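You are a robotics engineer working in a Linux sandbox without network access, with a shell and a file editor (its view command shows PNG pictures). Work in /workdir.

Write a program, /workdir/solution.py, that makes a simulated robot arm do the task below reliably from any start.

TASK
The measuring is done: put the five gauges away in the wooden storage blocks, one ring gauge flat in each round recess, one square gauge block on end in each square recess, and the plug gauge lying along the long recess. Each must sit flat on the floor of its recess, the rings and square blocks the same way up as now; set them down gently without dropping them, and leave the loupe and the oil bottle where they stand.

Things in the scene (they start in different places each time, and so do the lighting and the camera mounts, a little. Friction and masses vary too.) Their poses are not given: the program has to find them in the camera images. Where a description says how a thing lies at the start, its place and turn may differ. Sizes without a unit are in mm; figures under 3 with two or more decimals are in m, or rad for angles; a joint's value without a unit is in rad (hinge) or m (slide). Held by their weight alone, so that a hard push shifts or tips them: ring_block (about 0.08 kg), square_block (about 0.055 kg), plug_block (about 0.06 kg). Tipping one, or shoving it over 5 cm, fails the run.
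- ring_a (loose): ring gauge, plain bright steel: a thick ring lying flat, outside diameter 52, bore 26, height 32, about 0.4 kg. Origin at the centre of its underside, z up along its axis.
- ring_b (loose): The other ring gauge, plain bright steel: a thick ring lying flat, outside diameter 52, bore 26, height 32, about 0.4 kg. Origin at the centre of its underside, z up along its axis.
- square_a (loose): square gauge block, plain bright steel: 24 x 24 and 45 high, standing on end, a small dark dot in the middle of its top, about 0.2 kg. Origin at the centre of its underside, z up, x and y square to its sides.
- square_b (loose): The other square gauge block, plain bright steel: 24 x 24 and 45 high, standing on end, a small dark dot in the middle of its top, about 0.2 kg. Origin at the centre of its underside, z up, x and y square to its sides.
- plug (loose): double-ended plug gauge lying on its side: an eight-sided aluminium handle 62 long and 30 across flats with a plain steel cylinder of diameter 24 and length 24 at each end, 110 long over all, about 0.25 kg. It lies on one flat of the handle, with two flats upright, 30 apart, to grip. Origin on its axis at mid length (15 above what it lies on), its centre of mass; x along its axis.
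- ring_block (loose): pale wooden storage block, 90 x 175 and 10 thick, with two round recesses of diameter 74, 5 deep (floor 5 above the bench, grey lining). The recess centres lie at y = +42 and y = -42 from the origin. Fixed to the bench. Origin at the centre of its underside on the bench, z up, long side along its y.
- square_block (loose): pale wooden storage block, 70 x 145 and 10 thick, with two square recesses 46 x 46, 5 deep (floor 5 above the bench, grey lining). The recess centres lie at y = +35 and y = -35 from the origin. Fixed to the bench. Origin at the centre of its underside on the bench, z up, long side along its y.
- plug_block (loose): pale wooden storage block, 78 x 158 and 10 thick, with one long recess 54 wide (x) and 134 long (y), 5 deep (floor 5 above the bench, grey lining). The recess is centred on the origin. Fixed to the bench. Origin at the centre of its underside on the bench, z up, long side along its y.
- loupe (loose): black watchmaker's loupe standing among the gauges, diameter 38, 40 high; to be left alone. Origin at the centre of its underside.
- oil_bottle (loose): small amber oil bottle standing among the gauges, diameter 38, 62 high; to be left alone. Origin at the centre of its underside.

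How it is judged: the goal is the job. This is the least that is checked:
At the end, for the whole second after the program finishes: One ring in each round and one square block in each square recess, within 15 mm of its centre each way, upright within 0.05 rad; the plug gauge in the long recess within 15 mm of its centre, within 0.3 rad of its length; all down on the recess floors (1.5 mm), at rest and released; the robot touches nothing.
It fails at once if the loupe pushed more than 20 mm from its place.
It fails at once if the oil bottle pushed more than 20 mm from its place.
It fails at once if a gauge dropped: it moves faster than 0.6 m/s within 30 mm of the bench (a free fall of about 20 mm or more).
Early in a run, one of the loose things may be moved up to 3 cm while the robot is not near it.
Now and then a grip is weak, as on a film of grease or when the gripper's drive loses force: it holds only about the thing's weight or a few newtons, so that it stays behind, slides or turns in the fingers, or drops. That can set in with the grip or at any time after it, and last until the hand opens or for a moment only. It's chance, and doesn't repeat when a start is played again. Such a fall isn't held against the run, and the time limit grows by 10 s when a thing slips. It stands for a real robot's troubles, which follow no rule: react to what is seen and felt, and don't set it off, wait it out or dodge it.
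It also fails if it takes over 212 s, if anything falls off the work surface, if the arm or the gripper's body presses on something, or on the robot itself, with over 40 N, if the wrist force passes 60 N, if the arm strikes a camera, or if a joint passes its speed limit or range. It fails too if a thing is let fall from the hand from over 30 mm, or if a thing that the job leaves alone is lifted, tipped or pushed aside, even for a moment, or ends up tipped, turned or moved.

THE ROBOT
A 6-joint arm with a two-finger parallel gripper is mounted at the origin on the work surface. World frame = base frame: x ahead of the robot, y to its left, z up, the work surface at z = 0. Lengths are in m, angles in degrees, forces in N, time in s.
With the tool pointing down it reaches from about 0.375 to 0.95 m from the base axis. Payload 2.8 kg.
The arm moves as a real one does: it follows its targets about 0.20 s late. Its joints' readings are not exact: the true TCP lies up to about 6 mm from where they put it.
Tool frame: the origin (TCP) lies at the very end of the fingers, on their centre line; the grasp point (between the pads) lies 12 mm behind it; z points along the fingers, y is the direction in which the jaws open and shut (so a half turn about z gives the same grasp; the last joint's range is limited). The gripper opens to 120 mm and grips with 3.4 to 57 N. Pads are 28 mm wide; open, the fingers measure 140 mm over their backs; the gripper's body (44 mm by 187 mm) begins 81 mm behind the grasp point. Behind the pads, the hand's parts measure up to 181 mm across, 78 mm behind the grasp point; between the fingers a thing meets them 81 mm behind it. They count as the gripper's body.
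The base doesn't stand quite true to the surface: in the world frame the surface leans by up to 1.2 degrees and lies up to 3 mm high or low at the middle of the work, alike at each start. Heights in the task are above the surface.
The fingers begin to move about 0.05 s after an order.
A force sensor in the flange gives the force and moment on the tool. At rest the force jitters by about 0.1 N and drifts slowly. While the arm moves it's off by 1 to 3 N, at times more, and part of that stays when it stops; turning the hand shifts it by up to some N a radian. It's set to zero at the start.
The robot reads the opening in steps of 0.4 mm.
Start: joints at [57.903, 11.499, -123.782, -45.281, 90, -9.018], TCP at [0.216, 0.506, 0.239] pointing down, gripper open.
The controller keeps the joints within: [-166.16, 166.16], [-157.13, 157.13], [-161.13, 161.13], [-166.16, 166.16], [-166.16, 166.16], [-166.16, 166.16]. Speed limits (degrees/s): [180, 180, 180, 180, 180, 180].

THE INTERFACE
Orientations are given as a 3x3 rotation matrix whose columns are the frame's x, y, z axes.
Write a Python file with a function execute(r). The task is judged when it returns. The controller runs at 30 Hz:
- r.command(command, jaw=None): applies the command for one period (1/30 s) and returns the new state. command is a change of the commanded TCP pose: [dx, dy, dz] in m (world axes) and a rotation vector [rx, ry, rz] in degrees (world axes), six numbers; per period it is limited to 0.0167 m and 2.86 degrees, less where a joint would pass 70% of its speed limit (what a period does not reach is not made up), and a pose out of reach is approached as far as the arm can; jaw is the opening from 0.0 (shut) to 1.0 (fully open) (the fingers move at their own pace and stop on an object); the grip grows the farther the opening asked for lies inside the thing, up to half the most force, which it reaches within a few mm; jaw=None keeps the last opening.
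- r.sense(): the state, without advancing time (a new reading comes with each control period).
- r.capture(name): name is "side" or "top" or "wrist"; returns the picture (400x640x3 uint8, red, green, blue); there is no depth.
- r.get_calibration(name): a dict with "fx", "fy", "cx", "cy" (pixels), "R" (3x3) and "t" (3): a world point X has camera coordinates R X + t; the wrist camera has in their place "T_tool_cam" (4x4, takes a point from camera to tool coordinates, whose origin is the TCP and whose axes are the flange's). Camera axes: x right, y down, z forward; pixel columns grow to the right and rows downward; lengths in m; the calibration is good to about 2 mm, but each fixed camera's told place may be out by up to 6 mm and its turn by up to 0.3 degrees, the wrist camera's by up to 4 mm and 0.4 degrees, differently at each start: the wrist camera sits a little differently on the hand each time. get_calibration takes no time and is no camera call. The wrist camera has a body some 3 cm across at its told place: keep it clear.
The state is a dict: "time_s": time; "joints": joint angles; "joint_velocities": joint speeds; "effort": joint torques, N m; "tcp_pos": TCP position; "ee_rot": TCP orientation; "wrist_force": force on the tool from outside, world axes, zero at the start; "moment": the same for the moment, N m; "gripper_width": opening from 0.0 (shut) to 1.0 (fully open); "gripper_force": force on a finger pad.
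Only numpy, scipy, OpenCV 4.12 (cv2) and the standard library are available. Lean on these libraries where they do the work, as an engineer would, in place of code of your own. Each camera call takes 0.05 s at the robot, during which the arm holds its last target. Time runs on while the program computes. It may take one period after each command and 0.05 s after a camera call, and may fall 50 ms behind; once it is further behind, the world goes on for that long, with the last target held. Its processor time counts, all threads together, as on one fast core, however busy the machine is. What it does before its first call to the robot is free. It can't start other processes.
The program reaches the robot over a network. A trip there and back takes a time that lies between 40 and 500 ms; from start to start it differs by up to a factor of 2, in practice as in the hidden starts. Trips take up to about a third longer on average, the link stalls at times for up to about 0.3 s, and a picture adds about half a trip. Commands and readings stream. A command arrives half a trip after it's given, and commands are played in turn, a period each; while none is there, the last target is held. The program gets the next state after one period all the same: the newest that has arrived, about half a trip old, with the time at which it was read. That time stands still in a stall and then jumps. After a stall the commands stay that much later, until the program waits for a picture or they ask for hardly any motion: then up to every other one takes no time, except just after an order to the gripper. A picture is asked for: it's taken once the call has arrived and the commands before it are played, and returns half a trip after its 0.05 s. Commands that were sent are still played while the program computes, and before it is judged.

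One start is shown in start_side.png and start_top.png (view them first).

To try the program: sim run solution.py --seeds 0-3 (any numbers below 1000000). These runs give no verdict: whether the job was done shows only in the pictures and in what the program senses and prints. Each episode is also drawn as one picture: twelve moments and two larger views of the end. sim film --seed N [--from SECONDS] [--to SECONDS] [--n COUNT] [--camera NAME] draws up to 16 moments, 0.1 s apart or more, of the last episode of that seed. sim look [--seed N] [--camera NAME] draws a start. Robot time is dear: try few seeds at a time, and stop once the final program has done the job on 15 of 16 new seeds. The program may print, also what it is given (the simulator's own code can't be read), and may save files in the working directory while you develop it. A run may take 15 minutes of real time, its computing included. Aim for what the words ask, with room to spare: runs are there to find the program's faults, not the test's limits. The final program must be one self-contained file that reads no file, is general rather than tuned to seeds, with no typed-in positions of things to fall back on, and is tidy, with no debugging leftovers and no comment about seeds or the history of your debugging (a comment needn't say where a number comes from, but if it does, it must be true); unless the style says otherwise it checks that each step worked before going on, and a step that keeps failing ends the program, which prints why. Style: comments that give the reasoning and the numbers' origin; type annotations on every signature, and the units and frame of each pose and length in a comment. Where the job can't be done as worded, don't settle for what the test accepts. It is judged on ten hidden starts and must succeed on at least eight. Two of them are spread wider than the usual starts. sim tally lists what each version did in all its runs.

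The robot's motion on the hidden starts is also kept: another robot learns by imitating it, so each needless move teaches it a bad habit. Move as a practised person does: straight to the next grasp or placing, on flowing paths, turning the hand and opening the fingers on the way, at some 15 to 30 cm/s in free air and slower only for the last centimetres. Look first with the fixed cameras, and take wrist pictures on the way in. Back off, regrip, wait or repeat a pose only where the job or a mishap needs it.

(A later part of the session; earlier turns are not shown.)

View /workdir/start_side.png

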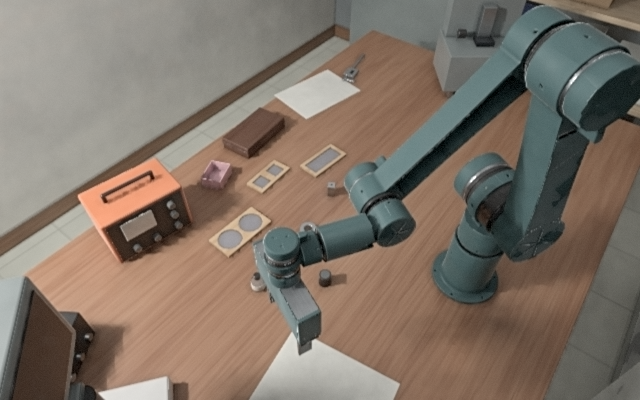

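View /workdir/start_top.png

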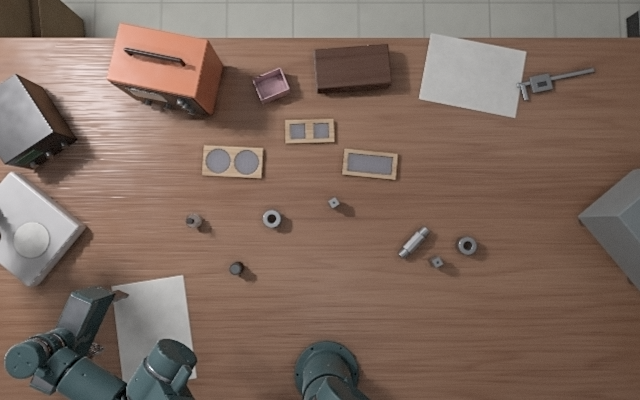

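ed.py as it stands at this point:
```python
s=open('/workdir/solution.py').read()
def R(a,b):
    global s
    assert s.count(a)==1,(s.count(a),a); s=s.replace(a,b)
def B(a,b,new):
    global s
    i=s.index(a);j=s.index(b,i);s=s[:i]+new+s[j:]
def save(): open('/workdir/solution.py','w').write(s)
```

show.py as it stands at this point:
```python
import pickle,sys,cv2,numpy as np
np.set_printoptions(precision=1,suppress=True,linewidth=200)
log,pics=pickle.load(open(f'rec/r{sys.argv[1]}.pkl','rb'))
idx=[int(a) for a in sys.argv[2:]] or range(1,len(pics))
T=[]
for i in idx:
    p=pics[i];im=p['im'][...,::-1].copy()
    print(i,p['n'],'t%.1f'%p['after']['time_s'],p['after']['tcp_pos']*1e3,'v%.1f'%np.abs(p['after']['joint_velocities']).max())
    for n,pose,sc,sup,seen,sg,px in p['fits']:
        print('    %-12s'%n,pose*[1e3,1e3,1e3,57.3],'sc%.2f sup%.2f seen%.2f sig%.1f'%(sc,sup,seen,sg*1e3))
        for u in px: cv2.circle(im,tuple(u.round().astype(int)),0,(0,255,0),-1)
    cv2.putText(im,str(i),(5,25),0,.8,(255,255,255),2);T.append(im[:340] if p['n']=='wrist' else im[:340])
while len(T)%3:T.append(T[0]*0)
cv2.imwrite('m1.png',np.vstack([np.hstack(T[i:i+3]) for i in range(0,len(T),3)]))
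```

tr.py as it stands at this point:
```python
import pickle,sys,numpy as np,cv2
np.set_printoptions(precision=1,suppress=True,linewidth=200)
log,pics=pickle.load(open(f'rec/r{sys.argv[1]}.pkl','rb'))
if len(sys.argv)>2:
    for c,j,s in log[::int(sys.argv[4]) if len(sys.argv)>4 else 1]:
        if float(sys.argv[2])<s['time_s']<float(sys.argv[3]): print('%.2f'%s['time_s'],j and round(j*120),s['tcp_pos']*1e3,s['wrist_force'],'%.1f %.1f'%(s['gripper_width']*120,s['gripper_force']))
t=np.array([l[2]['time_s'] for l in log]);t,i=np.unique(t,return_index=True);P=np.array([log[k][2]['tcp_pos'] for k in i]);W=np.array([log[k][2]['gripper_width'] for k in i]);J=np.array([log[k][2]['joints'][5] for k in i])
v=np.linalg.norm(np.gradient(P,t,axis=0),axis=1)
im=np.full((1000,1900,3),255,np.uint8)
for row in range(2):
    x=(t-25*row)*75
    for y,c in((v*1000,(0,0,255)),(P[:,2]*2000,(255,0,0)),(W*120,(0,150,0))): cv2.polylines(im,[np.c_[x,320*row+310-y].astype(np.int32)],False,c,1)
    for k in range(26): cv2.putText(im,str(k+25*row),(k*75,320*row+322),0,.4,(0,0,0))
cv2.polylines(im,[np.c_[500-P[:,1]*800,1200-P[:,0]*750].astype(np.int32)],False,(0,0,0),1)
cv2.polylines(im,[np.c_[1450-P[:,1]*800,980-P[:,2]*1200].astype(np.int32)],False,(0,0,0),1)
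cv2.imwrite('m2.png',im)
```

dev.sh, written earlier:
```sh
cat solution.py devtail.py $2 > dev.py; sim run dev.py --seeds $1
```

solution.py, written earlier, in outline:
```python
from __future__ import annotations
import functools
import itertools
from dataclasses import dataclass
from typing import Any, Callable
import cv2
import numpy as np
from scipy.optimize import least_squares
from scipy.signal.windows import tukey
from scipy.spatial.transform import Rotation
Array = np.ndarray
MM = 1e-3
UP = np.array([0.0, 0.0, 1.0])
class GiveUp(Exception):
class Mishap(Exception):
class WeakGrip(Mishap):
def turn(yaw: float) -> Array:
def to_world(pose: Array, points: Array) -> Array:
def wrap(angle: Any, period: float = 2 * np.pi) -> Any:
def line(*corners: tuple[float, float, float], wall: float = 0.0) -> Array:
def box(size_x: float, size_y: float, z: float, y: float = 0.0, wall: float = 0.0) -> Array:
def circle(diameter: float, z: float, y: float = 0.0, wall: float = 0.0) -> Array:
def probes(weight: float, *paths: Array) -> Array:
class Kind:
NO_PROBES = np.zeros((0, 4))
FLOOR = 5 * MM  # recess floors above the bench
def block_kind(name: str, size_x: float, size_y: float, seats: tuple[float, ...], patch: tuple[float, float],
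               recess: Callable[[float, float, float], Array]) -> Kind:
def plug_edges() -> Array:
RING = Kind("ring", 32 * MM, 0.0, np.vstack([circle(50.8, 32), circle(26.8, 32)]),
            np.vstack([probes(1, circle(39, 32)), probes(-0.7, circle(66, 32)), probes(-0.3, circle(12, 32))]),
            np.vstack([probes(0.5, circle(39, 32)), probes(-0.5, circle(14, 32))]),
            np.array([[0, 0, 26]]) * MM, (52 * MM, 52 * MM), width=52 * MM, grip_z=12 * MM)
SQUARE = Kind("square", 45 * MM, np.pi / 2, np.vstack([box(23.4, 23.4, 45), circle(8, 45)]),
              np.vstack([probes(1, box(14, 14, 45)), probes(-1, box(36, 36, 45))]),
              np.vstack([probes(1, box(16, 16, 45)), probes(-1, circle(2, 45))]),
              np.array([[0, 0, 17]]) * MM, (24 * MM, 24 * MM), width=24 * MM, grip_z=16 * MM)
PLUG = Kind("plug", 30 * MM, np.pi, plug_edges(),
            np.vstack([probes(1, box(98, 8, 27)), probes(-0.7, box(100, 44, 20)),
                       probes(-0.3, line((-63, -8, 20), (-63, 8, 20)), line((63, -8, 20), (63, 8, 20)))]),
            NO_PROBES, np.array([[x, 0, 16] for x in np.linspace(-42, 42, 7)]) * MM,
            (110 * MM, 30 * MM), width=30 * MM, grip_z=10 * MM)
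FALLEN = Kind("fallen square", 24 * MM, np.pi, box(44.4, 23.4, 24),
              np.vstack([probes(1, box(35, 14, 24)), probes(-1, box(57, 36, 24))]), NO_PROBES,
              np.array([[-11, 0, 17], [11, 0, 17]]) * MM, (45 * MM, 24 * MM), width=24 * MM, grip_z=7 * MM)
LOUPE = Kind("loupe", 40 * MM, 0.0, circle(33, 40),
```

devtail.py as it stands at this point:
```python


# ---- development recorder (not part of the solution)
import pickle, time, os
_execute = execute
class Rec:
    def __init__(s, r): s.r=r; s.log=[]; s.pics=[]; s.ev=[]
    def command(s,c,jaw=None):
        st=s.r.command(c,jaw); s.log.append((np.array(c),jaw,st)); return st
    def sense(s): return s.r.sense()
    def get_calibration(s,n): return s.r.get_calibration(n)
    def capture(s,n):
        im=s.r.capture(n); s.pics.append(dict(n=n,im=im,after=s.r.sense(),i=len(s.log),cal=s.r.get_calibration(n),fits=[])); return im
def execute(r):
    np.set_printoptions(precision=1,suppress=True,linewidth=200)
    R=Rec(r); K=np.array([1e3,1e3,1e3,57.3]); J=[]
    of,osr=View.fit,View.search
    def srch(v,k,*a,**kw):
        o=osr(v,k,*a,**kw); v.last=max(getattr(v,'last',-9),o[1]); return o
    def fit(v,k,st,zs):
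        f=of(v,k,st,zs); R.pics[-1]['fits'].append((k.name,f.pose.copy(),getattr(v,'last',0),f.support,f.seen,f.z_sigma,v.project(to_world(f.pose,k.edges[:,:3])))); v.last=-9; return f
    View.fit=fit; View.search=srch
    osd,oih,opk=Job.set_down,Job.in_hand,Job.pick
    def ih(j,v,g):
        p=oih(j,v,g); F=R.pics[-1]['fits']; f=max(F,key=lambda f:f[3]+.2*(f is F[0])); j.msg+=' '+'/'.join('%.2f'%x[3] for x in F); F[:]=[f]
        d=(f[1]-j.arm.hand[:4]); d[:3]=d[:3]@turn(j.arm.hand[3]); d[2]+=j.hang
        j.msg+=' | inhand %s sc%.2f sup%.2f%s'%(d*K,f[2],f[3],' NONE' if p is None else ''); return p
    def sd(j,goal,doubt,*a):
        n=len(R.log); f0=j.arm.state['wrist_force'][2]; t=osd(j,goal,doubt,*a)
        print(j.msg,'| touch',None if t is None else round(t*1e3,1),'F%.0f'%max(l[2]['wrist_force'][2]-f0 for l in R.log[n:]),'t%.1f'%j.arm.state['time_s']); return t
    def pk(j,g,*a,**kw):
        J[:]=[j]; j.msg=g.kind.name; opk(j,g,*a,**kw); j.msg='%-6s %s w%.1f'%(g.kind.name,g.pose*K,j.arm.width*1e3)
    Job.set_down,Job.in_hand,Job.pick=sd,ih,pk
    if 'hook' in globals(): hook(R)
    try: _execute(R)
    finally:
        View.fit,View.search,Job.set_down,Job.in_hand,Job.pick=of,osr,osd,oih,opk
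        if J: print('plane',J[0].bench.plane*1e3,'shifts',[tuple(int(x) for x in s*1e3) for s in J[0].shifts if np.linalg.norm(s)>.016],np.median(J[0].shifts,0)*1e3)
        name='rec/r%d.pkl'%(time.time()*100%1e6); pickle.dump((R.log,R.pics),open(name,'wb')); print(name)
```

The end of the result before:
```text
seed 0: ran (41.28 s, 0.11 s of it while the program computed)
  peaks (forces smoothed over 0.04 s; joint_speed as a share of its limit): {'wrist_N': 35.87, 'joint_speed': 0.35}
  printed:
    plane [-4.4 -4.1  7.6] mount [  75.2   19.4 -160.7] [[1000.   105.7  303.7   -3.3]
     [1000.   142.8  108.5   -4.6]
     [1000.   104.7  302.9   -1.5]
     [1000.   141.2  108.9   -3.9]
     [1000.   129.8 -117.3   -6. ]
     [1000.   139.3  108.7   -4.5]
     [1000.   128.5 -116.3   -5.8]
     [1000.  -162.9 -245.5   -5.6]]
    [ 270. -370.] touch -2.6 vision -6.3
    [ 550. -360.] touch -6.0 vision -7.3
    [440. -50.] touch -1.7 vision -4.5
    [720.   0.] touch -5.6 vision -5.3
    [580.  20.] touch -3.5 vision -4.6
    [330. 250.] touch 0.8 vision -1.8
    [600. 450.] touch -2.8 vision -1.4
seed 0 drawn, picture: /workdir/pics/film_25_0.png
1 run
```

```bash
cd /workdir; cat > t_c.py <<'E'
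from solution import *
import pickle,glob,dataclasses
np.set_printoptions(precision=1,suppress=True,linewidth=200)
T=np.array([[270,-370,-2.6],[550,-360,-6],[440,-50,-1.7],[720,0,-5.6],[580,20,-3.5],[330,250,.8],[600,450,-2.8]])
A=np.c_[np.ones(7),T[:,0]-500,T[:,1]];pl=np.linalg.lstsq(A,T[:,2],rcond=None)[0];print(pl*[1,1e3,1e3],A@pl-T[:,2])
zt=lambda p:pl[0]*1e-3+pl[1]*(p[0]-.5)+pl[2]*p[1]
class Fake:
    def __init__(s,p): s.p=p
    def sense(s): return s.p['after']
    def capture(s,n): return s.p['im']
    def get_calibration(s,n): return s.p['cal']
    def command(s,*a): return s.p['after']
def views(f):
    log,pics=pickle.load(open(f,'rb'));r=Fake(pics[1]);a=Arm(r)
    for p in pics[1:]:
        if p['n']=='wrist': r.p=p;yield p,a.wrist_view(),a
K={k.name:k for k in (RING,SQUARE,PLUG,*HOME.values())}
def plug(L,H,top):
    arc = np.linspace(0.35, np.pi - 0.35, 5);rows = []
    for s in (-1, 1):
        rows += [line((-31, s * 6.2, 30), (31, s * 6.2, 30)), line((-31, s * top, 21.2), (31, s * top, 21.2)),
                 line((s * 34, -12, 15), (s * 54, -12, 15)), line((s * 34, 12, 15), (s * 54, 12, 15))]
        rows += 2 * [line((s * H, -15, 21.2), (s * H, -6.2, 30), (s * H, 6.2, 30), (s * H, 15, 21.2)),
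                     line(*[(s * L, 12 * np.cos(a), 15 + 12 * np.sin(a)) for a in arc])]
    return np.vstack(rows)
if __name__=='__main__':
  S={}
  for f in sorted(glob.glob('rec/r10*'))+['rec/r%d.pkl'%i for i in (4,5,6,7)]:
    for p,v,a in views(f):
        for n,pose,sc,sup,seen,*_ in p['fits']:
            if n in K and ((K[n].seats and seen>.4) or (np.hypot(*(pose-a.hand[:4])[:2])<.03 and a.hand[2]>.09 and sc>1.3 and a.state['gripper_force']<1)):
                q=pose.copy();q[2]=zt(q);S.setdefault(n,[]).append((v,v.search(K[n],q,.006,q[3:])[0],a.state['gripper_force']>1))
  def ev(n,e=None,sel=lambda x:True):
    k=K[n] if e is None else dataclasses.replace(K[n],edges=e)
    F=[v.fit(k,q,.03) for v,q,h in S[n] if sel(h)];d=np.array([f.pose[2]-zt(f.pose) for f in F if f.z_sigma<1.5e-3 or not k.seats])*1e3
    return '%s n%d mean %.1f sd %.1f max %.1f sup %.2f sig %.1f'%(n,len(d),d.mean(),d.std(),np.abs(d-d.mean()).max(),np.mean([f.support for f in F]),np.median([f.z_sigma for f in F])*1e3)
  for n in S: print(ev(n))
  for k in HOME.values(): print('held',ev(k.name,None,lambda h:h))
  for o,i in((50.8,26.8),(50.4,26.8),(50.8,26.4),(51.2,26.8)): print(o,i,ev('ring',np.vstack([circle(o,32),circle(i,32)])))
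  for d in(23,23.4,23.8): print(d,ev('square',np.vstack([box(d,d,45),circle(8,45)])))
  for q in((55,31,15),(54.5,31,15),(54.5,30.5,15),(54,30.5,15),(54.5,30.5,14.7),(54.3,30.7,15)): print(q,ev('plug',plug(*q)))
E
python3 t_c.py
```

```text
[ -3.  -12.8   5.3] [ 0.5  0.4 -0.8 -0.2 -0.4 -0.3  0.9]
ring block n45 mean 0.0 sd 1.2 max 3.0 sup 0.81 sig 0.3
plug n9 mean -1.9 sd 0.7 max 1.2 sup 0.88 sig 0.7
plug block n40 mean 0.8 sd 1.3 max 3.1 sup 0.83 sig 0.5
ring n22 mean -6.3 sd 1.6 max 3.8 sup 0.98 sig 1.4
square n28 mean -4.5 sd 3.7 max 11.8 sup 0.93 sig 3.4
square block n47 mean 0.7 sd 1.0 max 2.4 sup 0.81 sig 0.5
held ring block n27 mean 0.1 sd 1.0 max 2.5 sup 0.77 sig 0.3
held square block n26 mean 0.5 sd 1.0 max 2.2 sup 0.78 sig 0.4
held plug block n21 mean 0.7 sd 1.1 max 2.8 sup 0.81 sig 0.5
50.8 26.8 ring n22 mean -6.3 sd 1.6 max 3.8 sup 0.98 sig 1.4
50.4 26.8 ring n22 mean -4.6 sd 1.6 max 4.0 sup 0.99 sig 1.4
50.8 26.4 ring n22 mean -5.9 sd 1.6 max 3.8 sup 0.97 sig 1.4
51.2 26.8 ring n22 mean -8.0 sd 1.6 max 3.9 sup 0.98 sig 1.4
23 square n28 mean -0.8 sd 3.7 max 11.2 sup 0.91 sig 3.4
23.4 square n28 mean -4.5 sd 3.7 max 11.8 sup 0.93 sig 3.4
23.8 square n28 mean -8.3 sd 3.9 max 12.0 sup 0.94 sig 3.5
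(55, 31, 15) plug n9 mean -1.9 sd 0.7 max 1.2 sup 0.88 sig 0.7
(54.5, 31, 15) plug n9 mean -0.5 sd 0.7 max 1.3 sup 0.87 sig 0.7
(54.5, 30.5, 15) plug n9 mean 0.5 sd 0.7 max 1.2 sup 0.87 sig 0.7
(54, 30.5, 15) plug n9 mean 1.8 sd 0.7 max 1.4 sup 0.87 sig 0.7
(54.5, 30.5, 14.7) plug n9 mean 0.8 sd 0.7 max 1.2 sup 0.86 sig 0.8
(54.3, 30.7, 15) plug n9 mean 0.6 sd 0.7 max 1.3 sup 0.87 sig 0.7
```

```bash
cd /workdir; python3 - <<'E'
from ed import *
R("circle(50.8, 32), circle(26.8, 32)","circle(49.6, 32), circle(26.2, 32)");R("box(23.4, 23.4, 45)","box(23, 23, 45)");R("box(44.4, 23.4, 24)","box(44, 23, 24)")
R("line((s * 31, -15, 21.2), (s * 31, -6.2, 30), (s * 31, 6.2, 30), (s * 31, 15, 21.2)),","line(*[(s * 30.7, y, z) for y, z in ((-15, 21.2), (-6.2, 30), (6.2, 30), (15, 21.2))]),")
R("(s * 55, 12","(s * 54.5, 12")
R("the chamfered top faces of\n# ring and square,","the gauges' chamfered\n# faces,")
R("if not thing.rise and fit.z_sigma < 1.5 * MM:","if not thing.rise and np.isfinite(fit.z_sigma):")
R("Only a long outline in good view","Only a large outline in good view")
R("if kind.seats or kind is PLUG else None","if kind.seats or kind in (PLUG, RING) else None")
R("fit.z_sigma >= 1.5 * MM","fit.z_sigma > 1.8 * MM or (fit.seen < 0.9 and not kind.seats)")
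R("        self.hang = 0.0                 # m from the fingertips down to the held gauge's underside\n","")
R("    # ---- seeing\n",'''    @property
    def hang(self) -> float:
        """Distance (m) from the fingertips down to the held gauge's underside; 0 with an empty hand."""
        return 0.0 if self.held is None else self.gripped_at[2] - self.held.pose[2]

    # ---- seeing
''')
R("(self.hang if self.held is not None else 0.0)","self.hang")
R("self.held, self.hang, self.gripped_at = gauge, goal[2] - gauge.pose[2], goal","self.held, self.gripped_at = gauge, goal")
R("np.linspace(0, 1, RATE)","np.linspace(0, 1, 40)");R("+ 4.5 * MM * delayed(creep","+ 6.5 * MM * delayed(creep");R("felt 5 mm below","felt 7 mm below")
R("abs(touched) < FLOOR / 2 + 1 * MM * (touched < 0)","-FLOOR < touched < 0.6 * FLOOR")
R("so a touch nearer to the floor than to the rim is inside.","so a touch within 3 mm of the floor is inside the recess.")
save()
E
cat > hook_drop.py <<'E'

def hook(R):
    # development only: let each gauge of some kinds go once, part-way through its carry
    import random
    oc=R.command; st=dict(done=set(),n=0,j=None); og=Job.grip; rng=random.Random(int(time.time()*1000))
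    def g(j,*a): og(j,*a); st['j']=j; st['d']=rng.uniform(.25,.95)
    Job.grip=g
    def command(c,jaw=None):
        j=st['j']
        if st['n']:
            st['n']-=1
            if not st['n'] and jaw is None: jaw=j.arm.opening/FULL_OPEN
        elif j and j.held and j.held.kind.name in KINDS and j.held not in st['done']:
            a=np.linalg.norm(j.arm.hand[:2]-j.gripped_at[:2]); b=np.linalg.norm(j.arm.hand[:2]-j.blocks[j.held.kind].pose[:2])
            if a/(a+b)>st['d']*.9:
                st['done'].add(j.held); st['n']=5; jaw=(j.held.kind.width+.001)/FULL_OPEN; print('DROP',j.held.kind.name,j.arm.hand*1e3,'t%.1f'%j.arm.state['time_s'])
        return oc(c,jaw)
    R.command=command
KINDS=('square','ring','plug')
E
sh dev.sh 10-11 hook_drop.py
```

```text
seed 10: ran (96.37 s, 1.33 s of it while the program computed)
  peaks (forces smoothed over 0.04 s; joint_speed as a share of its limit): {'wrist_N': 21.77, 'joint_speed': 0.5}
  printed:
    DROP ring [490.7 406.7  43.3 622.7   0. ] t4.8
    ring   [450.8 457.   -2.6   0. ] w52.0 0.90/0.90/0.92/0.92 | inhand [  0.6  -0.6 -12.4   0. ] sc0.50 sup0.90 | touch 3.2 F14 t7.4
    7.4 s: the ring did not land as expected
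    DROP square [519.5 116.2  73.3 -54.3   0. ] t13.8
    14.7 s: the square slipped out of the fingers
    fallen square [570.6  82.6  -3.7 135.3] w23.9 | touch 2.9 F18 t20.9
    fallen square [570.6  82.6  -3.7 135.3] w23.9 | touch 3.2 F11 t28.0
    square [517.8  61.4  -2.5  11.3] w23.9 0.86/0.86/0.86/0.93 | inhand [-1.7  0.1 -0.   0.8] sc0.95 sup0.86 | touch 1.6 F10 t35.5
    DROP plug [ 479.8 -301.    71.  1064.5    0. ] t41.3
    42.1 s: the plug slipped out of the fingers
    plug   [ 503.7 -305.    -4.    82.2] w29.5 0.69/0.69/0.70/0.67 | inhand [ 1.6 -0.4 -1.3  0.5] sc0.38 sup0.69 | touch 2.1 F11 t47.8
    DROP square [ 567.9 -172.2   81.4  485.2    0. ] t52.7
    53.5 s: the square slipped out of the fingers
    fallen square [ 561.5 -108.2   -4.8  107.1] w23.9 | touch 3.1 F17 t60.3
    fallen square [ 561.5 -108.2   -4.8  107.1] w23.9 | touch 4.0 F13 t67.4
    square [465.5 171.6  -2.8  16.2] w23.9 0.87/0.86/0.86/0.86 | inhand [1.2 0.6 0.1 4.3] sc1.00 sup0.87 | touch -1.3 F10 t76.2
    DROP ring [515.9 145.5  69.6 -26.1   0. ] t81.3
    82.1 s: the ring slipped out of the fingers
    ring   [528.7 156.9  -3.4   0. ] w55.7 0.44/0.44/0.52/0.51 | inhand [-3.4 -1.7 -8.2  0. ] sc0.45 sup0.44 NONE | touch -1.2 F5 t92.5
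    92.6 s: the ring did not land as expected
    All five gauges are put away.
    plane [-3.6 -6.5  2.6] shifts [(-15, 7)] [-3.7 -4. ]
    rec/r131370.pkl
seed 11: ran (82.83 s, 1.26 s of it while the program computed)
  peaks (forces smoothed over 0.04 s; joint_speed as a share of its limit): {'wrist_N': 16.24, 'joint_speed': 0.48}
  printed:
    DROP ring [535.  186.1  60.7 362.6   0. ] t5.2
    6.1 s: the ring slipped out of the fingers
    ring   [537.1 155.9  -2.1   0. ] w51.6 0.76/0.76/0.80/0.78 | inhand [-0. -0. -2.  0.] sc0.67 sup0.76 | touch -0.6 F8 t13.9
    DROP ring [ 530.6 -218.4   69.7  -34.4    0. ] t19.5
    20.3 s: the ring slipped out of the fingers
    ring   [ 552.3 -200.8   -4.4    0. ] w50.5 0.91/0.91/0.91/0.90 | inhand [ 0.4  0.  -1.5  0. ] sc0.69 sup0.91 | touch 1.4 F9 t26.3
    DROP square [ 506.6 -176.6   47.8 -353.9    0. ] t32.2
    33.0 s: the square slipped out of the fingers
    37.4 s: the grip on the square went weak
    square [ 505.1 -174.7   -3.5   75.2] w23.9 0.88/0.82/0.82/0.82 | inhand [1.2 0.1 0.1 1.4] sc1.03 sup0.88 | touch 2.2 F12 t41.6
    DROP plug [ 493.2  -31.5   73.8 1421.4    0. ] t47.0
    47.9 s: the plug slipped out of the fingers
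    plug   [490.8 -49.4   1.4  84.1] w29.9 0.59/0.59/0.74/0.73 | inhand [-1.7 -0.1 -1.5  0. ] sc0.38 sup0.59 | touch -0.1 F4 t53.6
    DROP square [588.1 138.6  82.1 122.1   0. ] t58.5
    59.3 s: the square slipped out of the fingers
    fallen square [616.6 154.9   5.1  10.7] w23.9 | touch 1.2 F12 t66.1
    fallen square [616.6 154.9   5.1  10.7] w23.9 | touch 3.3 F12 t72.6
    square [502.9 131.5  -1.8  15.5] w23.9 0.82/0.82/0.82/0.82 | inhand [-1.3  0.6 -0.   0. ] sc1.10 sup0.82 | touch 1.3 F10 t79.7
    All five gauges are put away.
    plane [ -1.8 -17.1   2.1] shifts [(6, -19)] [ 3.4 -3. ]
    rec/r130830.pkl
seed 10 drawn, picture: /workdir/pics/film_27_10.png
seed 11 drawn, picture: /workdir/pics/film_27_11.png
2 run
```

View /workdir/pics/film_27_10.png

```bash
cd /workdir; python3 show.py 131370 2 3 5 6 7 14 15 16 19 20 21 22 | grep -v block; sim film --seed 10 --from 20 --to 31 --n 16 --camera side; python3 tr.py 131370 83 93 5
```

View /workdir/m1.png

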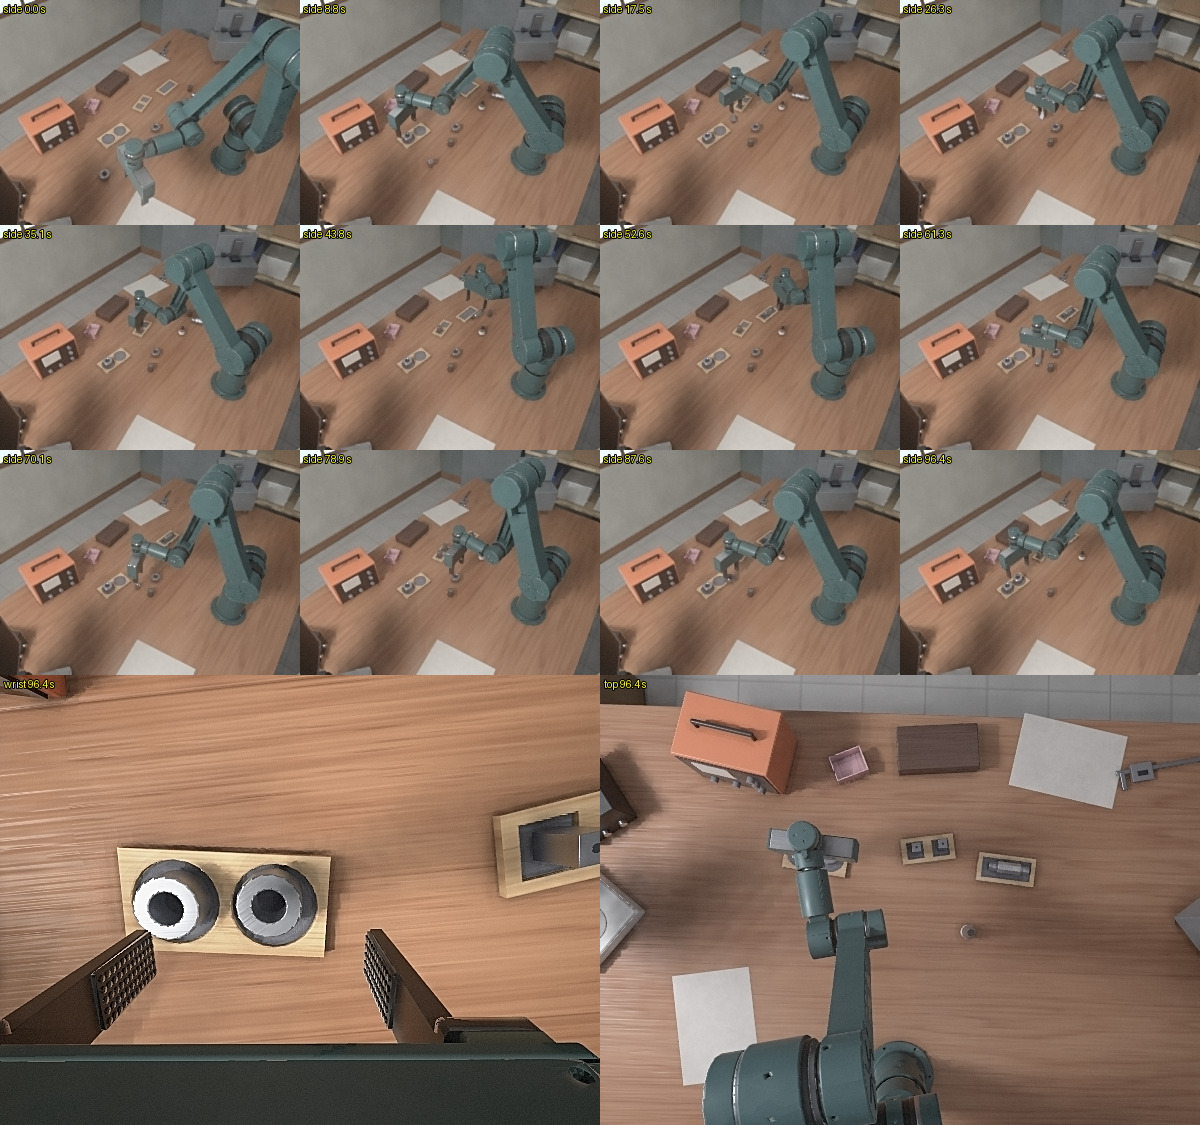

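```text
2 wrist t6.4 [592.3 278.4  43.9] v0.5
    ring         [593.  277.9  19.5   6.9] sc0.50 sup0.90 seen0.78 sig0.8
3 wrist t8.9 [592.4 278.9  96.3] v0.8
    ring         [595.5 279.9   0.8   0. ] sc1.64 sup0.99 seen1.00 sig1.3
    ring         [595.5 279.9   0.8   0. ] sc1.28 sup0.99 seen1.00 sig1.3
5 wrist t16.5 [543.6  78.7  95.8] v0.4
    ring         [425.   63.3   0.6   0. ] sc0.83 sup1.00 seen0.33 sig6.2
    ring         [422.5  63.3  -2.8   0. ] sc-9.00 sup1.00 seen0.34 sig6.1
    square       [580.9  75.2  -3.7  44.3] sc1.35 sup0.35 seen1.00 sig7.2
    square       [548.3 139.7   1.1  61.4] sc0.78 sup0.17 seen1.00 sig10.0
    fallen square [570.6  82.6  -3.7 135.3] sc1.87 sup1.00 seen1.00 sig2.2
    fallen square [570.2  82.7  -5.6 135.2] sc0.84 sup1.00 seen1.00 sig2.2
6 wrist t22.7 [517.5   3.1  67.2] v0.3
    ring         [421.3  68.3  -8.6   0. ] sc0.75 sup0.95 seen0.29 sig8.0
    ring         [422.9  64.4  -3.    0. ] sc-9.00 sup1.00 seen0.26 sig9.1
    fallen square [513.7  62.7  -3.4  97.3] sc1.81 sup1.00 seen1.00 sig1.9
7 wrist t30.8 [513.   63.7  96.1] v0.6
    ring         [425.9  61.9   0.6   0. ] sc2.20 sup0.99 seen0.91 sig1.5
    square       [517.8  61.4  -2.5  11.3] sc2.51 sup0.88 seen1.00 sig3.6
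14 wrist t62.2 [482.6 116.1  67.9] v0.2
    ring         [422.9  63.3  -3.    0. ] sc2.35 sup1.00 seen0.92 sig1.1
    fallen square [464.2 173.9  -2.4 110.6] sc1.85 sup1.00 seen1.00 sig2.3
    loupe        [386.8 160.8  -2.2   0. ] sc1.28 sup0.82 seen0.33 sig27.4
15 wrist t70.1 [464.9 173.4  97.3] v0.5
    ring         [419.7  59.7  -8.9   0. ] sc1.19 sup1.00 seen0.46 sig6.0
    ring         [422.1  63.   -3.    0. ] sc-9.00 sup0.97 seen0.43 sig6.6
    square       [465.5 171.6  -2.9  16.2] sc2.51 sup0.95 seen1.00 sig3.6
    loupe        [383.4 165.1  -2.3   0. ] sc1.73 sup0.91 seen1.00 sig2.7
16 wrist t74.3 [618.5 -98.   76.7] v0.2
    square       [619.7 -97.2  60.8  13. ] sc1.00 sup0.87 seen0.38 sig6.5
    square       [612.6 -30.7   0.8   8.7] sc1.41 sup0.85 seen1.00 sig2.7
19 wrist t85.0 [551.9 176.3 197.6] v0.3
    ring         [595.4 279.8   2.    0. ] sc1.55 sup1.00 seen1.00 sig2.3
    ring         [595.4 279.8   1.8   0. ] sc-9.00 sup1.00 seen1.00 sig2.3
    ring         [529.2 156.6  -8.2   0. ] sc2.04 sup0.91 seen1.00 sig3.7
    ring         [530.6 156.4  -3.6   0. ] sc-9.00 sup0.88 seen1.00 sig3.5
    ring         [529.2 156.6  -8.3   0. ] sc1.17 sup0.86 seen1.00 sig3.7
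    ring         [529.8 156.5  -6.4   0. ] sc-9.00 sup0.87 seen1.00 sig3.6
20 wrist t86.8 [531.4 156.6  96.9] v0.3
    ring         [527.8 157.1  -6.6   0. ] sc2.03 sup0.66 seen1.00 sig2.2
    ring         [528.7 156.9  -3.7   0. ] sc-9.00 sup0.67 seen1.00 sig2.1
21 wrist t89.9 [579.5 199.6  63.4] v0.4
    ring         [575.9 198.3  41.2  -5.4] sc0.45 sup0.44 seen0.83 sig1.3
    ring         [594.9 280.5   1.2   0. ] sc1.42 sup0.98 seen0.83 sig1.3
    ring         [594.9 280.5   1.2   0. ] sc-9.00 sup0.98 seen0.83 sig1.3
22 wrist t94.1 [581.2 200.8  96. ] v0.2
    ring         [594.7 279.8   0.8   0. ] sc1.47 sup0.99 seen0.88 sig1.5
    ring         [594.7 279.7   1.1   0. ] sc-9.00 sup0.97 seen0.88 sig1.5
    ring         [589.2 201.    1.1   0. ] sc1.73 sup0.95 seen1.00 sig1.4
    ring         [589.1 201.    0.8   0. ] sc1.30 sup0.99 seen1.00 sig1.4
picture: /workdir/pics/part_0_10.png
83.53 None [551.5 177.2  95.8] [0.9 0.9 0.3] 120.0 0.0
83.71 None [551.5 177.2  95.9] [ 0.2  1.  -0.6] 120.0 0.0
83.87 None [551.7 176.5  96.3] [ 0.6  0.7 -0.4] 120.0 0.0
84.02 None [551.  176.1 103.6] [ 0.9  1.1 -2. ] 120.0 0.0
84.20 None [547.8 175.6 131.6] [ 0.3 -0.2 -0.4] 120.0 0.0
84.33 None [548.9 175.9 159.3] [1.6 2.1 0.2] 120.0 0.0
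84.53 None [549.4 176.  191.3] [0.5 1.3 0.4] 120.0 0.0
85.26 None [552.3 176.4 198. ] [ 0.5  0.9 -0.6] 120.0 0.0
85.42 None [552.5 176.2 198. ] [0.6 1.1 0.2] 120.0 0.0
85.59 None [552.4 175.4 197.9] [1.9 1.3 0.7] 120.0 0.0
85.77 None [540.  163.8 185.3] [1.4 1.9 0.8] 95.7 0.0
85.91 None [534.2 157.5 164.8] [1.1 0.8 0.3] 92.3 0.0
86.08 None [533.7 156.8 131.7] [1.1 1.6 0.9] 91.9 0.0
86.26 None [533.  156.7 106.6] [ 1.7  1.7 -0.1] 91.9 0.0
86.86 76 [531.4 156.6  96.9] [1.2 1.5 0.9] 91.9 0.0
87.03 None [531.3 156.5  96.8] [1.  1.5 0.8] 91.9 0.0
87.22 None [530.8 156.5  96.2] [1.9 0.5 1.2] 79.2 0.0
87.36 None [529.  156.3  93.2] [0.3 1.3 1.3] 76.2 0.0
87.54 None [528.6 156.2  75.8] [1.3 1.1 1.4] 75.9 0.0
87.72 None [524.4 155.6  45.6] [1.2 1.7 0.3] 75.9 0.0
87.87 None [523.5 155.5  22. ] [ 1.2  1.4 -0.1] 75.9 0.0
88.05 None [524.7 155.6   8.8] [ 0.8  1.3 -0.4] 75.9 0.0
88.20 None [527.5 156.    9.4] [0.8 1.7 0.7] 75.9 0.0
88.38 None [527.5 156.4   9.2] [0.4 0.9 0.4] 55.7 27.2
88.53 None [527.5 156.6   9.3] [ 0.4  0.4 -0.6] 55.7 27.2
88.70 None [527.9 156.6   9.4] [-0.2 -0.1 -1.1] 55.7 27.1
88.88 None [528.4 156.6  12.7] [-0.5  0.4 -6.1] 55.7 26.9
89.04 None [534.  157.4  34.2] [ 0.6  0.7 -3.6] 55.7 26.9
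89.20 None [542.7 165.6  55. ] [ 0.7 -0.2 -3.8] 55.7 27.0
89.37 None [565.2 183.4  67.4] [ 1.6  1.3 -5.1] 55.7 26.9
90.02 None [579.5 199.9  63.3] [ 1.1  1.1 -3.7] 55.7 26.9
90.17 None [579.5 200.1  63.2] [ 1.3  1.2 -3.7] 55.7 26.9
90.32 None [579.2 200.1  62.8] [ 1.1  1.5 -4.5] 55.7 26.9
90.48 None [581.2 201.1  60.6] [ 1.9  1.2 -1.8] 55.7 27.0
90.68 None [579.8 200.7  41.7] [ 0.9  1.8 -3.7] 55.7 26.9
90.85 None [579.6 200.6  29.8] [ 0.6  0.8 -3.7] 55.7 26.9
91.00 None [581.3 200.8  28.7] [ 1.1  0.8 -3.1] 55.7 26.9
91.17 None [581.2 200.8  26.1] [ 0.8  0.4 -3.6] 55.7 26.9
91.33 None [581.2 200.8  23.9] [ 1.3  0.7 -3.2] 55.7 26.9
91.52 None [581.2 200.8  21. ] [ 0.9  0.9 -3.3] 55.7 26.9
91.68 None [581.2 200.8  18.6] [ 0.8  1.5 -3.4] 55.7 26.9
91.83 None [581.1 200.8  16.4] [ 0.6  0.9 -2.5] 55.7 26.9
92.01 None [581.2 200.8  14.2] [ 1.1  1.  -2.7] 55.7 26.9
92.18 None [581.8 200.7  13.1] [ 0.9  0.4 -1.8] 55.7 27.0
92.34 None [582.2 200.7  12.7] [1.1 0.3 0.4] 55.7 27.1
92.52 68 [582.7 200.6  12.3] [ 1.9 -0.1  2.5] 55.7 27.1
92.67 None [583.1 200.6  11.9] [2.1 0.3 6.1] 55.7 27.2
92.84 None [581.5 200.7  10.5] [0.9 0.2 0.3] 62.8 0.0
```

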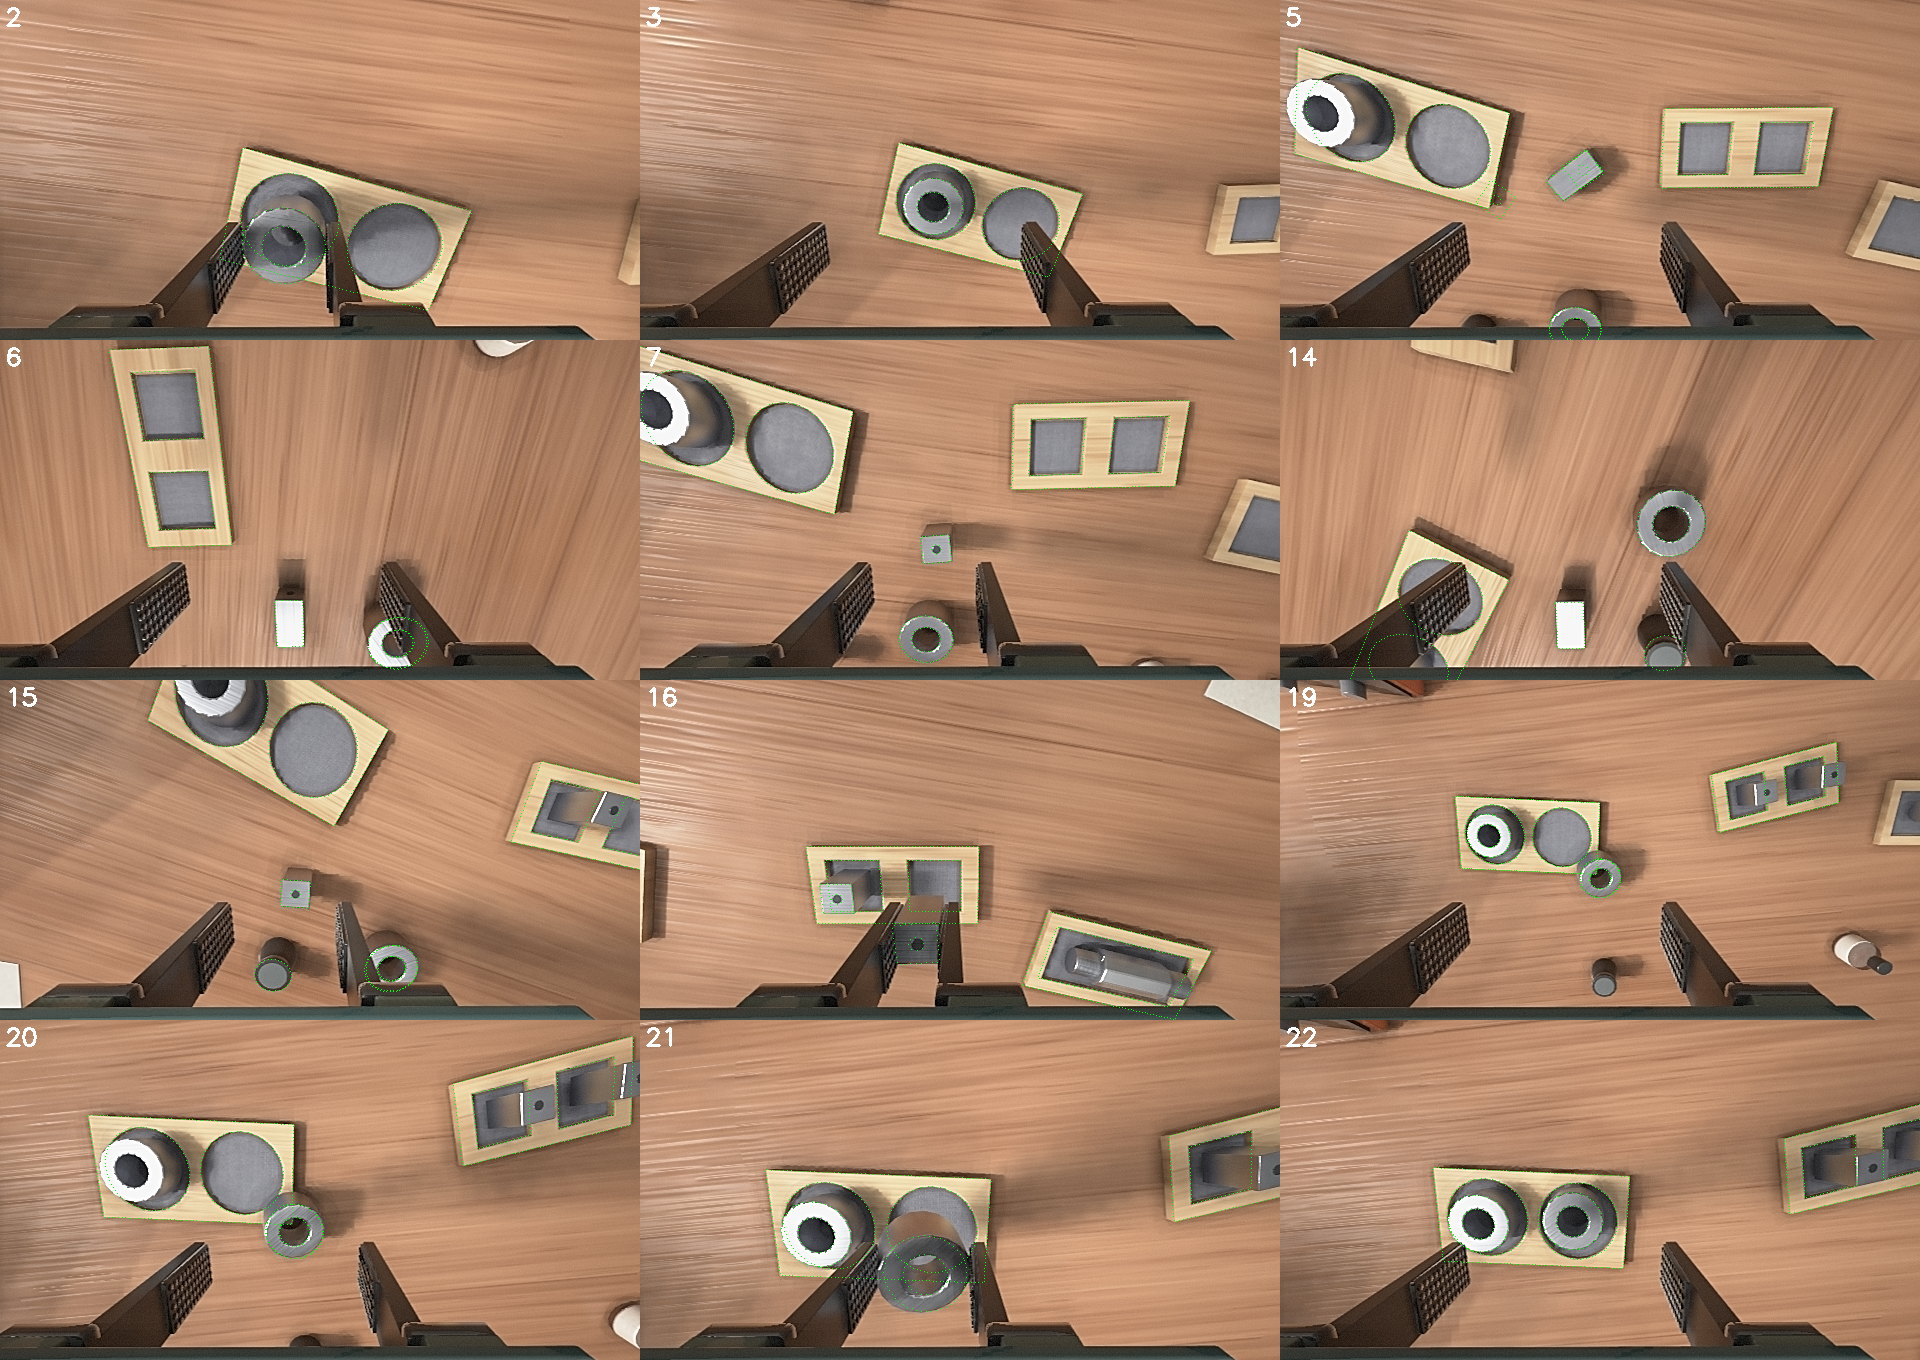

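```bash
cd /workdir; cat > t_d.py <<'E'
from t_c import *
T=[]
for f in ('rec/r131370.pkl','rec/r130830.pkl'):
    for p,v,a in views(f):
        for n,pose,*_ in p['fits']:
            if n=='fallen square' and a.hand[2]<.08:
                yaw=np.arctan2(a.rot[1,0],a.rot[0,0]);face=np.r_[pose[:3], yaw + wrap(pose[3] - yaw, np.pi)]
                y, z = np.meshgrid(np.arange(-8, 9), np.arange(6, 19))
                u=v.project(to_world(face,np.c_[np.full(y.size, 22.5), y.ravel(), z.ravel()] * MM))
                for L in (v.light,v.grey):
                    l=v.sample(L,u[None]).reshape(y.shape);print(np.round(100*l[:, 6:11].mean(1)/(l[:, [0, 1, -2, -1]].mean(1) if L is v.light else 1)),l.mean())
                T.append(cv2.resize(cv2.getRectSubPix(p['im'][...,::-1].copy(),(50,50),tuple(u.mean(0))),(426,426),interpolation=cv2.INTER_CUBIC))
cal=pickle.load(open(sorted(glob.glob('data/p_*'))[0],'rb'))['top_c']
base=cv2.resize(cv2.imread('looks/top_0.png'),None,fx=2,fy=2);P=[]
for s in range(100):
    v=View(cv2.imread(f'looks/top_{s}.png')[...,::-1].copy(),cal,cal['R'],cal['t']);th=survey(v)
    for t in th:
        cv2.circle(base,tuple((v.project(t.pose[None,:3])[0]*2).astype(int)),2,(255,0,0) if t.kind.seats else (0,255,0),-1);P.append([bool(t.kind.seats),*t.pose[:2],np.hypot(*t.pose[:2]),np.arctan2(t.pose[1],t.pose[0])/10])
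    for c in candidates(BOTTLE,v.blobs(.03)):
        q,sc=v.search(BOTTLE,c,.01,[0])
        if sc>.44 and not any(t.covers(q,.01) for t in th): print(s,'extra',q*1e3,round(sc,2),th[-1].pose*1e3)
P=np.array(P)
for b in(0,1):print(P[P[:,0]==b].min(0)*1e3,P[P[:,0]==b].max(0)*1e3)
cv2.imwrite('m1.png',np.vstack([base[:,:1278],np.hstack(T)]))
E
python3 t_d.py
```

View /workdir/m1.png

```text
[ -3.  -12.8   5.3] [ 0.5  0.4 -0.8 -0.2 -0.4 -0.3  0.9]
[100.  91.  81.  69.  57.  53.  50.  56.  66.  84.  93.  96.  95.] 54.392544
[ 3.  8. 14. 34. 53. 66. 74. 58. 40. 16.  4.  3.  2.] 0.17017458
[83. 82. 82. 82. 82. 81. 81. 81. 83. 85. 85. 84. 84.] 59.42443
[18. 19. 21. 21. 22. 23. 24. 23. 21. 18. 18. 16. 13.] 0.15778737
[100.  96.  91.  74.  57.  48.  41.  47.  56.  77.  91.  95.  96.] 59.12138
[11. 11. 10. 23. 40. 64. 86. 71. 51. 22.  6.  8.  7.] 0.16429658
10 extra [818. 404.   0.   0.] 0.64 [ 415.8 -161.8    0.  1552.1]
11 extra [268.6 741.    0.    0. ] 0.46 [ 493.1  407.     0.  1563.3]
13 extra [784.  403.4   0.    0. ] 0.7 [ 447.6  516.3    0.  2032.5]
15 extra [799.3 379.8   0.    0. ] 0.65 [ 358.3 -305.7    0.  1563.6]
16 extra [639.  683.6   0.    0. ] 0.5 [ 501.1 -446.6    0.  2336.6]
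16 extra [ 893.1 -219.5    0.     0. ] 0.52 [ 501.1 -446.6    0.  2336.6]
16 extra [797.4 148.    0.    0. ] 0.46 [ 501.1 -446.6    0.  2336.6]
30 extra [765.5 415.2   0.    0. ] 0.56 [ 432.4 -407.1    0.  1537.7]
32 extra [100.  639.5   0.    0. ] 0.5 [386.7 120.3  -0.  782.8]
41 extra [808.7 412.5   0.    0. ] 0.74 [ 517.2 -407.7    0.  1563.1]
42 extra [820.3 416.2   0.    0. ] 0.66 [ 415.6  150.    -0.  1563.5]
58 extra [769.2 370.3   0.    0. ] 0.51 [ 427.4  -20.5   -0.  1563.4]
59 extra [803.6 422.8   0.    0. ] 0.61 [ 458.2  -19.1    0.  1563.3]
63 extra [795.5 430.2   0.    0. ] 0.61 [ 448.  -111.3    0.  1563.3]
65 extra [120.1 656.4   0.    0. ] 0.53 [ 403.6 -167.3    0.  1563.4]
66 extra [791.5 436.3   0.    0. ] 0.52 [ 475.8  384.2    0.  1563.4]
67 extra [ 89.8 665.7   0.    0. ] 0.56 [ 416.  -352.8    0.  1563.4]
69 extra [793.2 393.4   0.    0. ] 0.45 [ 434.5 -460.6    0.  1563.4]
81 extra [787.9 404.2   0.    0. ] 0.7 [ 403.5  124.    -0.  1570.9]
82 extra [809.1 440.3   0.    0. ] 0.49 [ 462.5 -391.9    0.  1541.1]
[   0.   276.4 -530.4  370.4  -90.2] [  0.  595.2 530.  738.7  88. ]
[1000.   475.2 -367.3  500.2  -61.1] [1000.   733.7  352.8  740.6   63.9]
```

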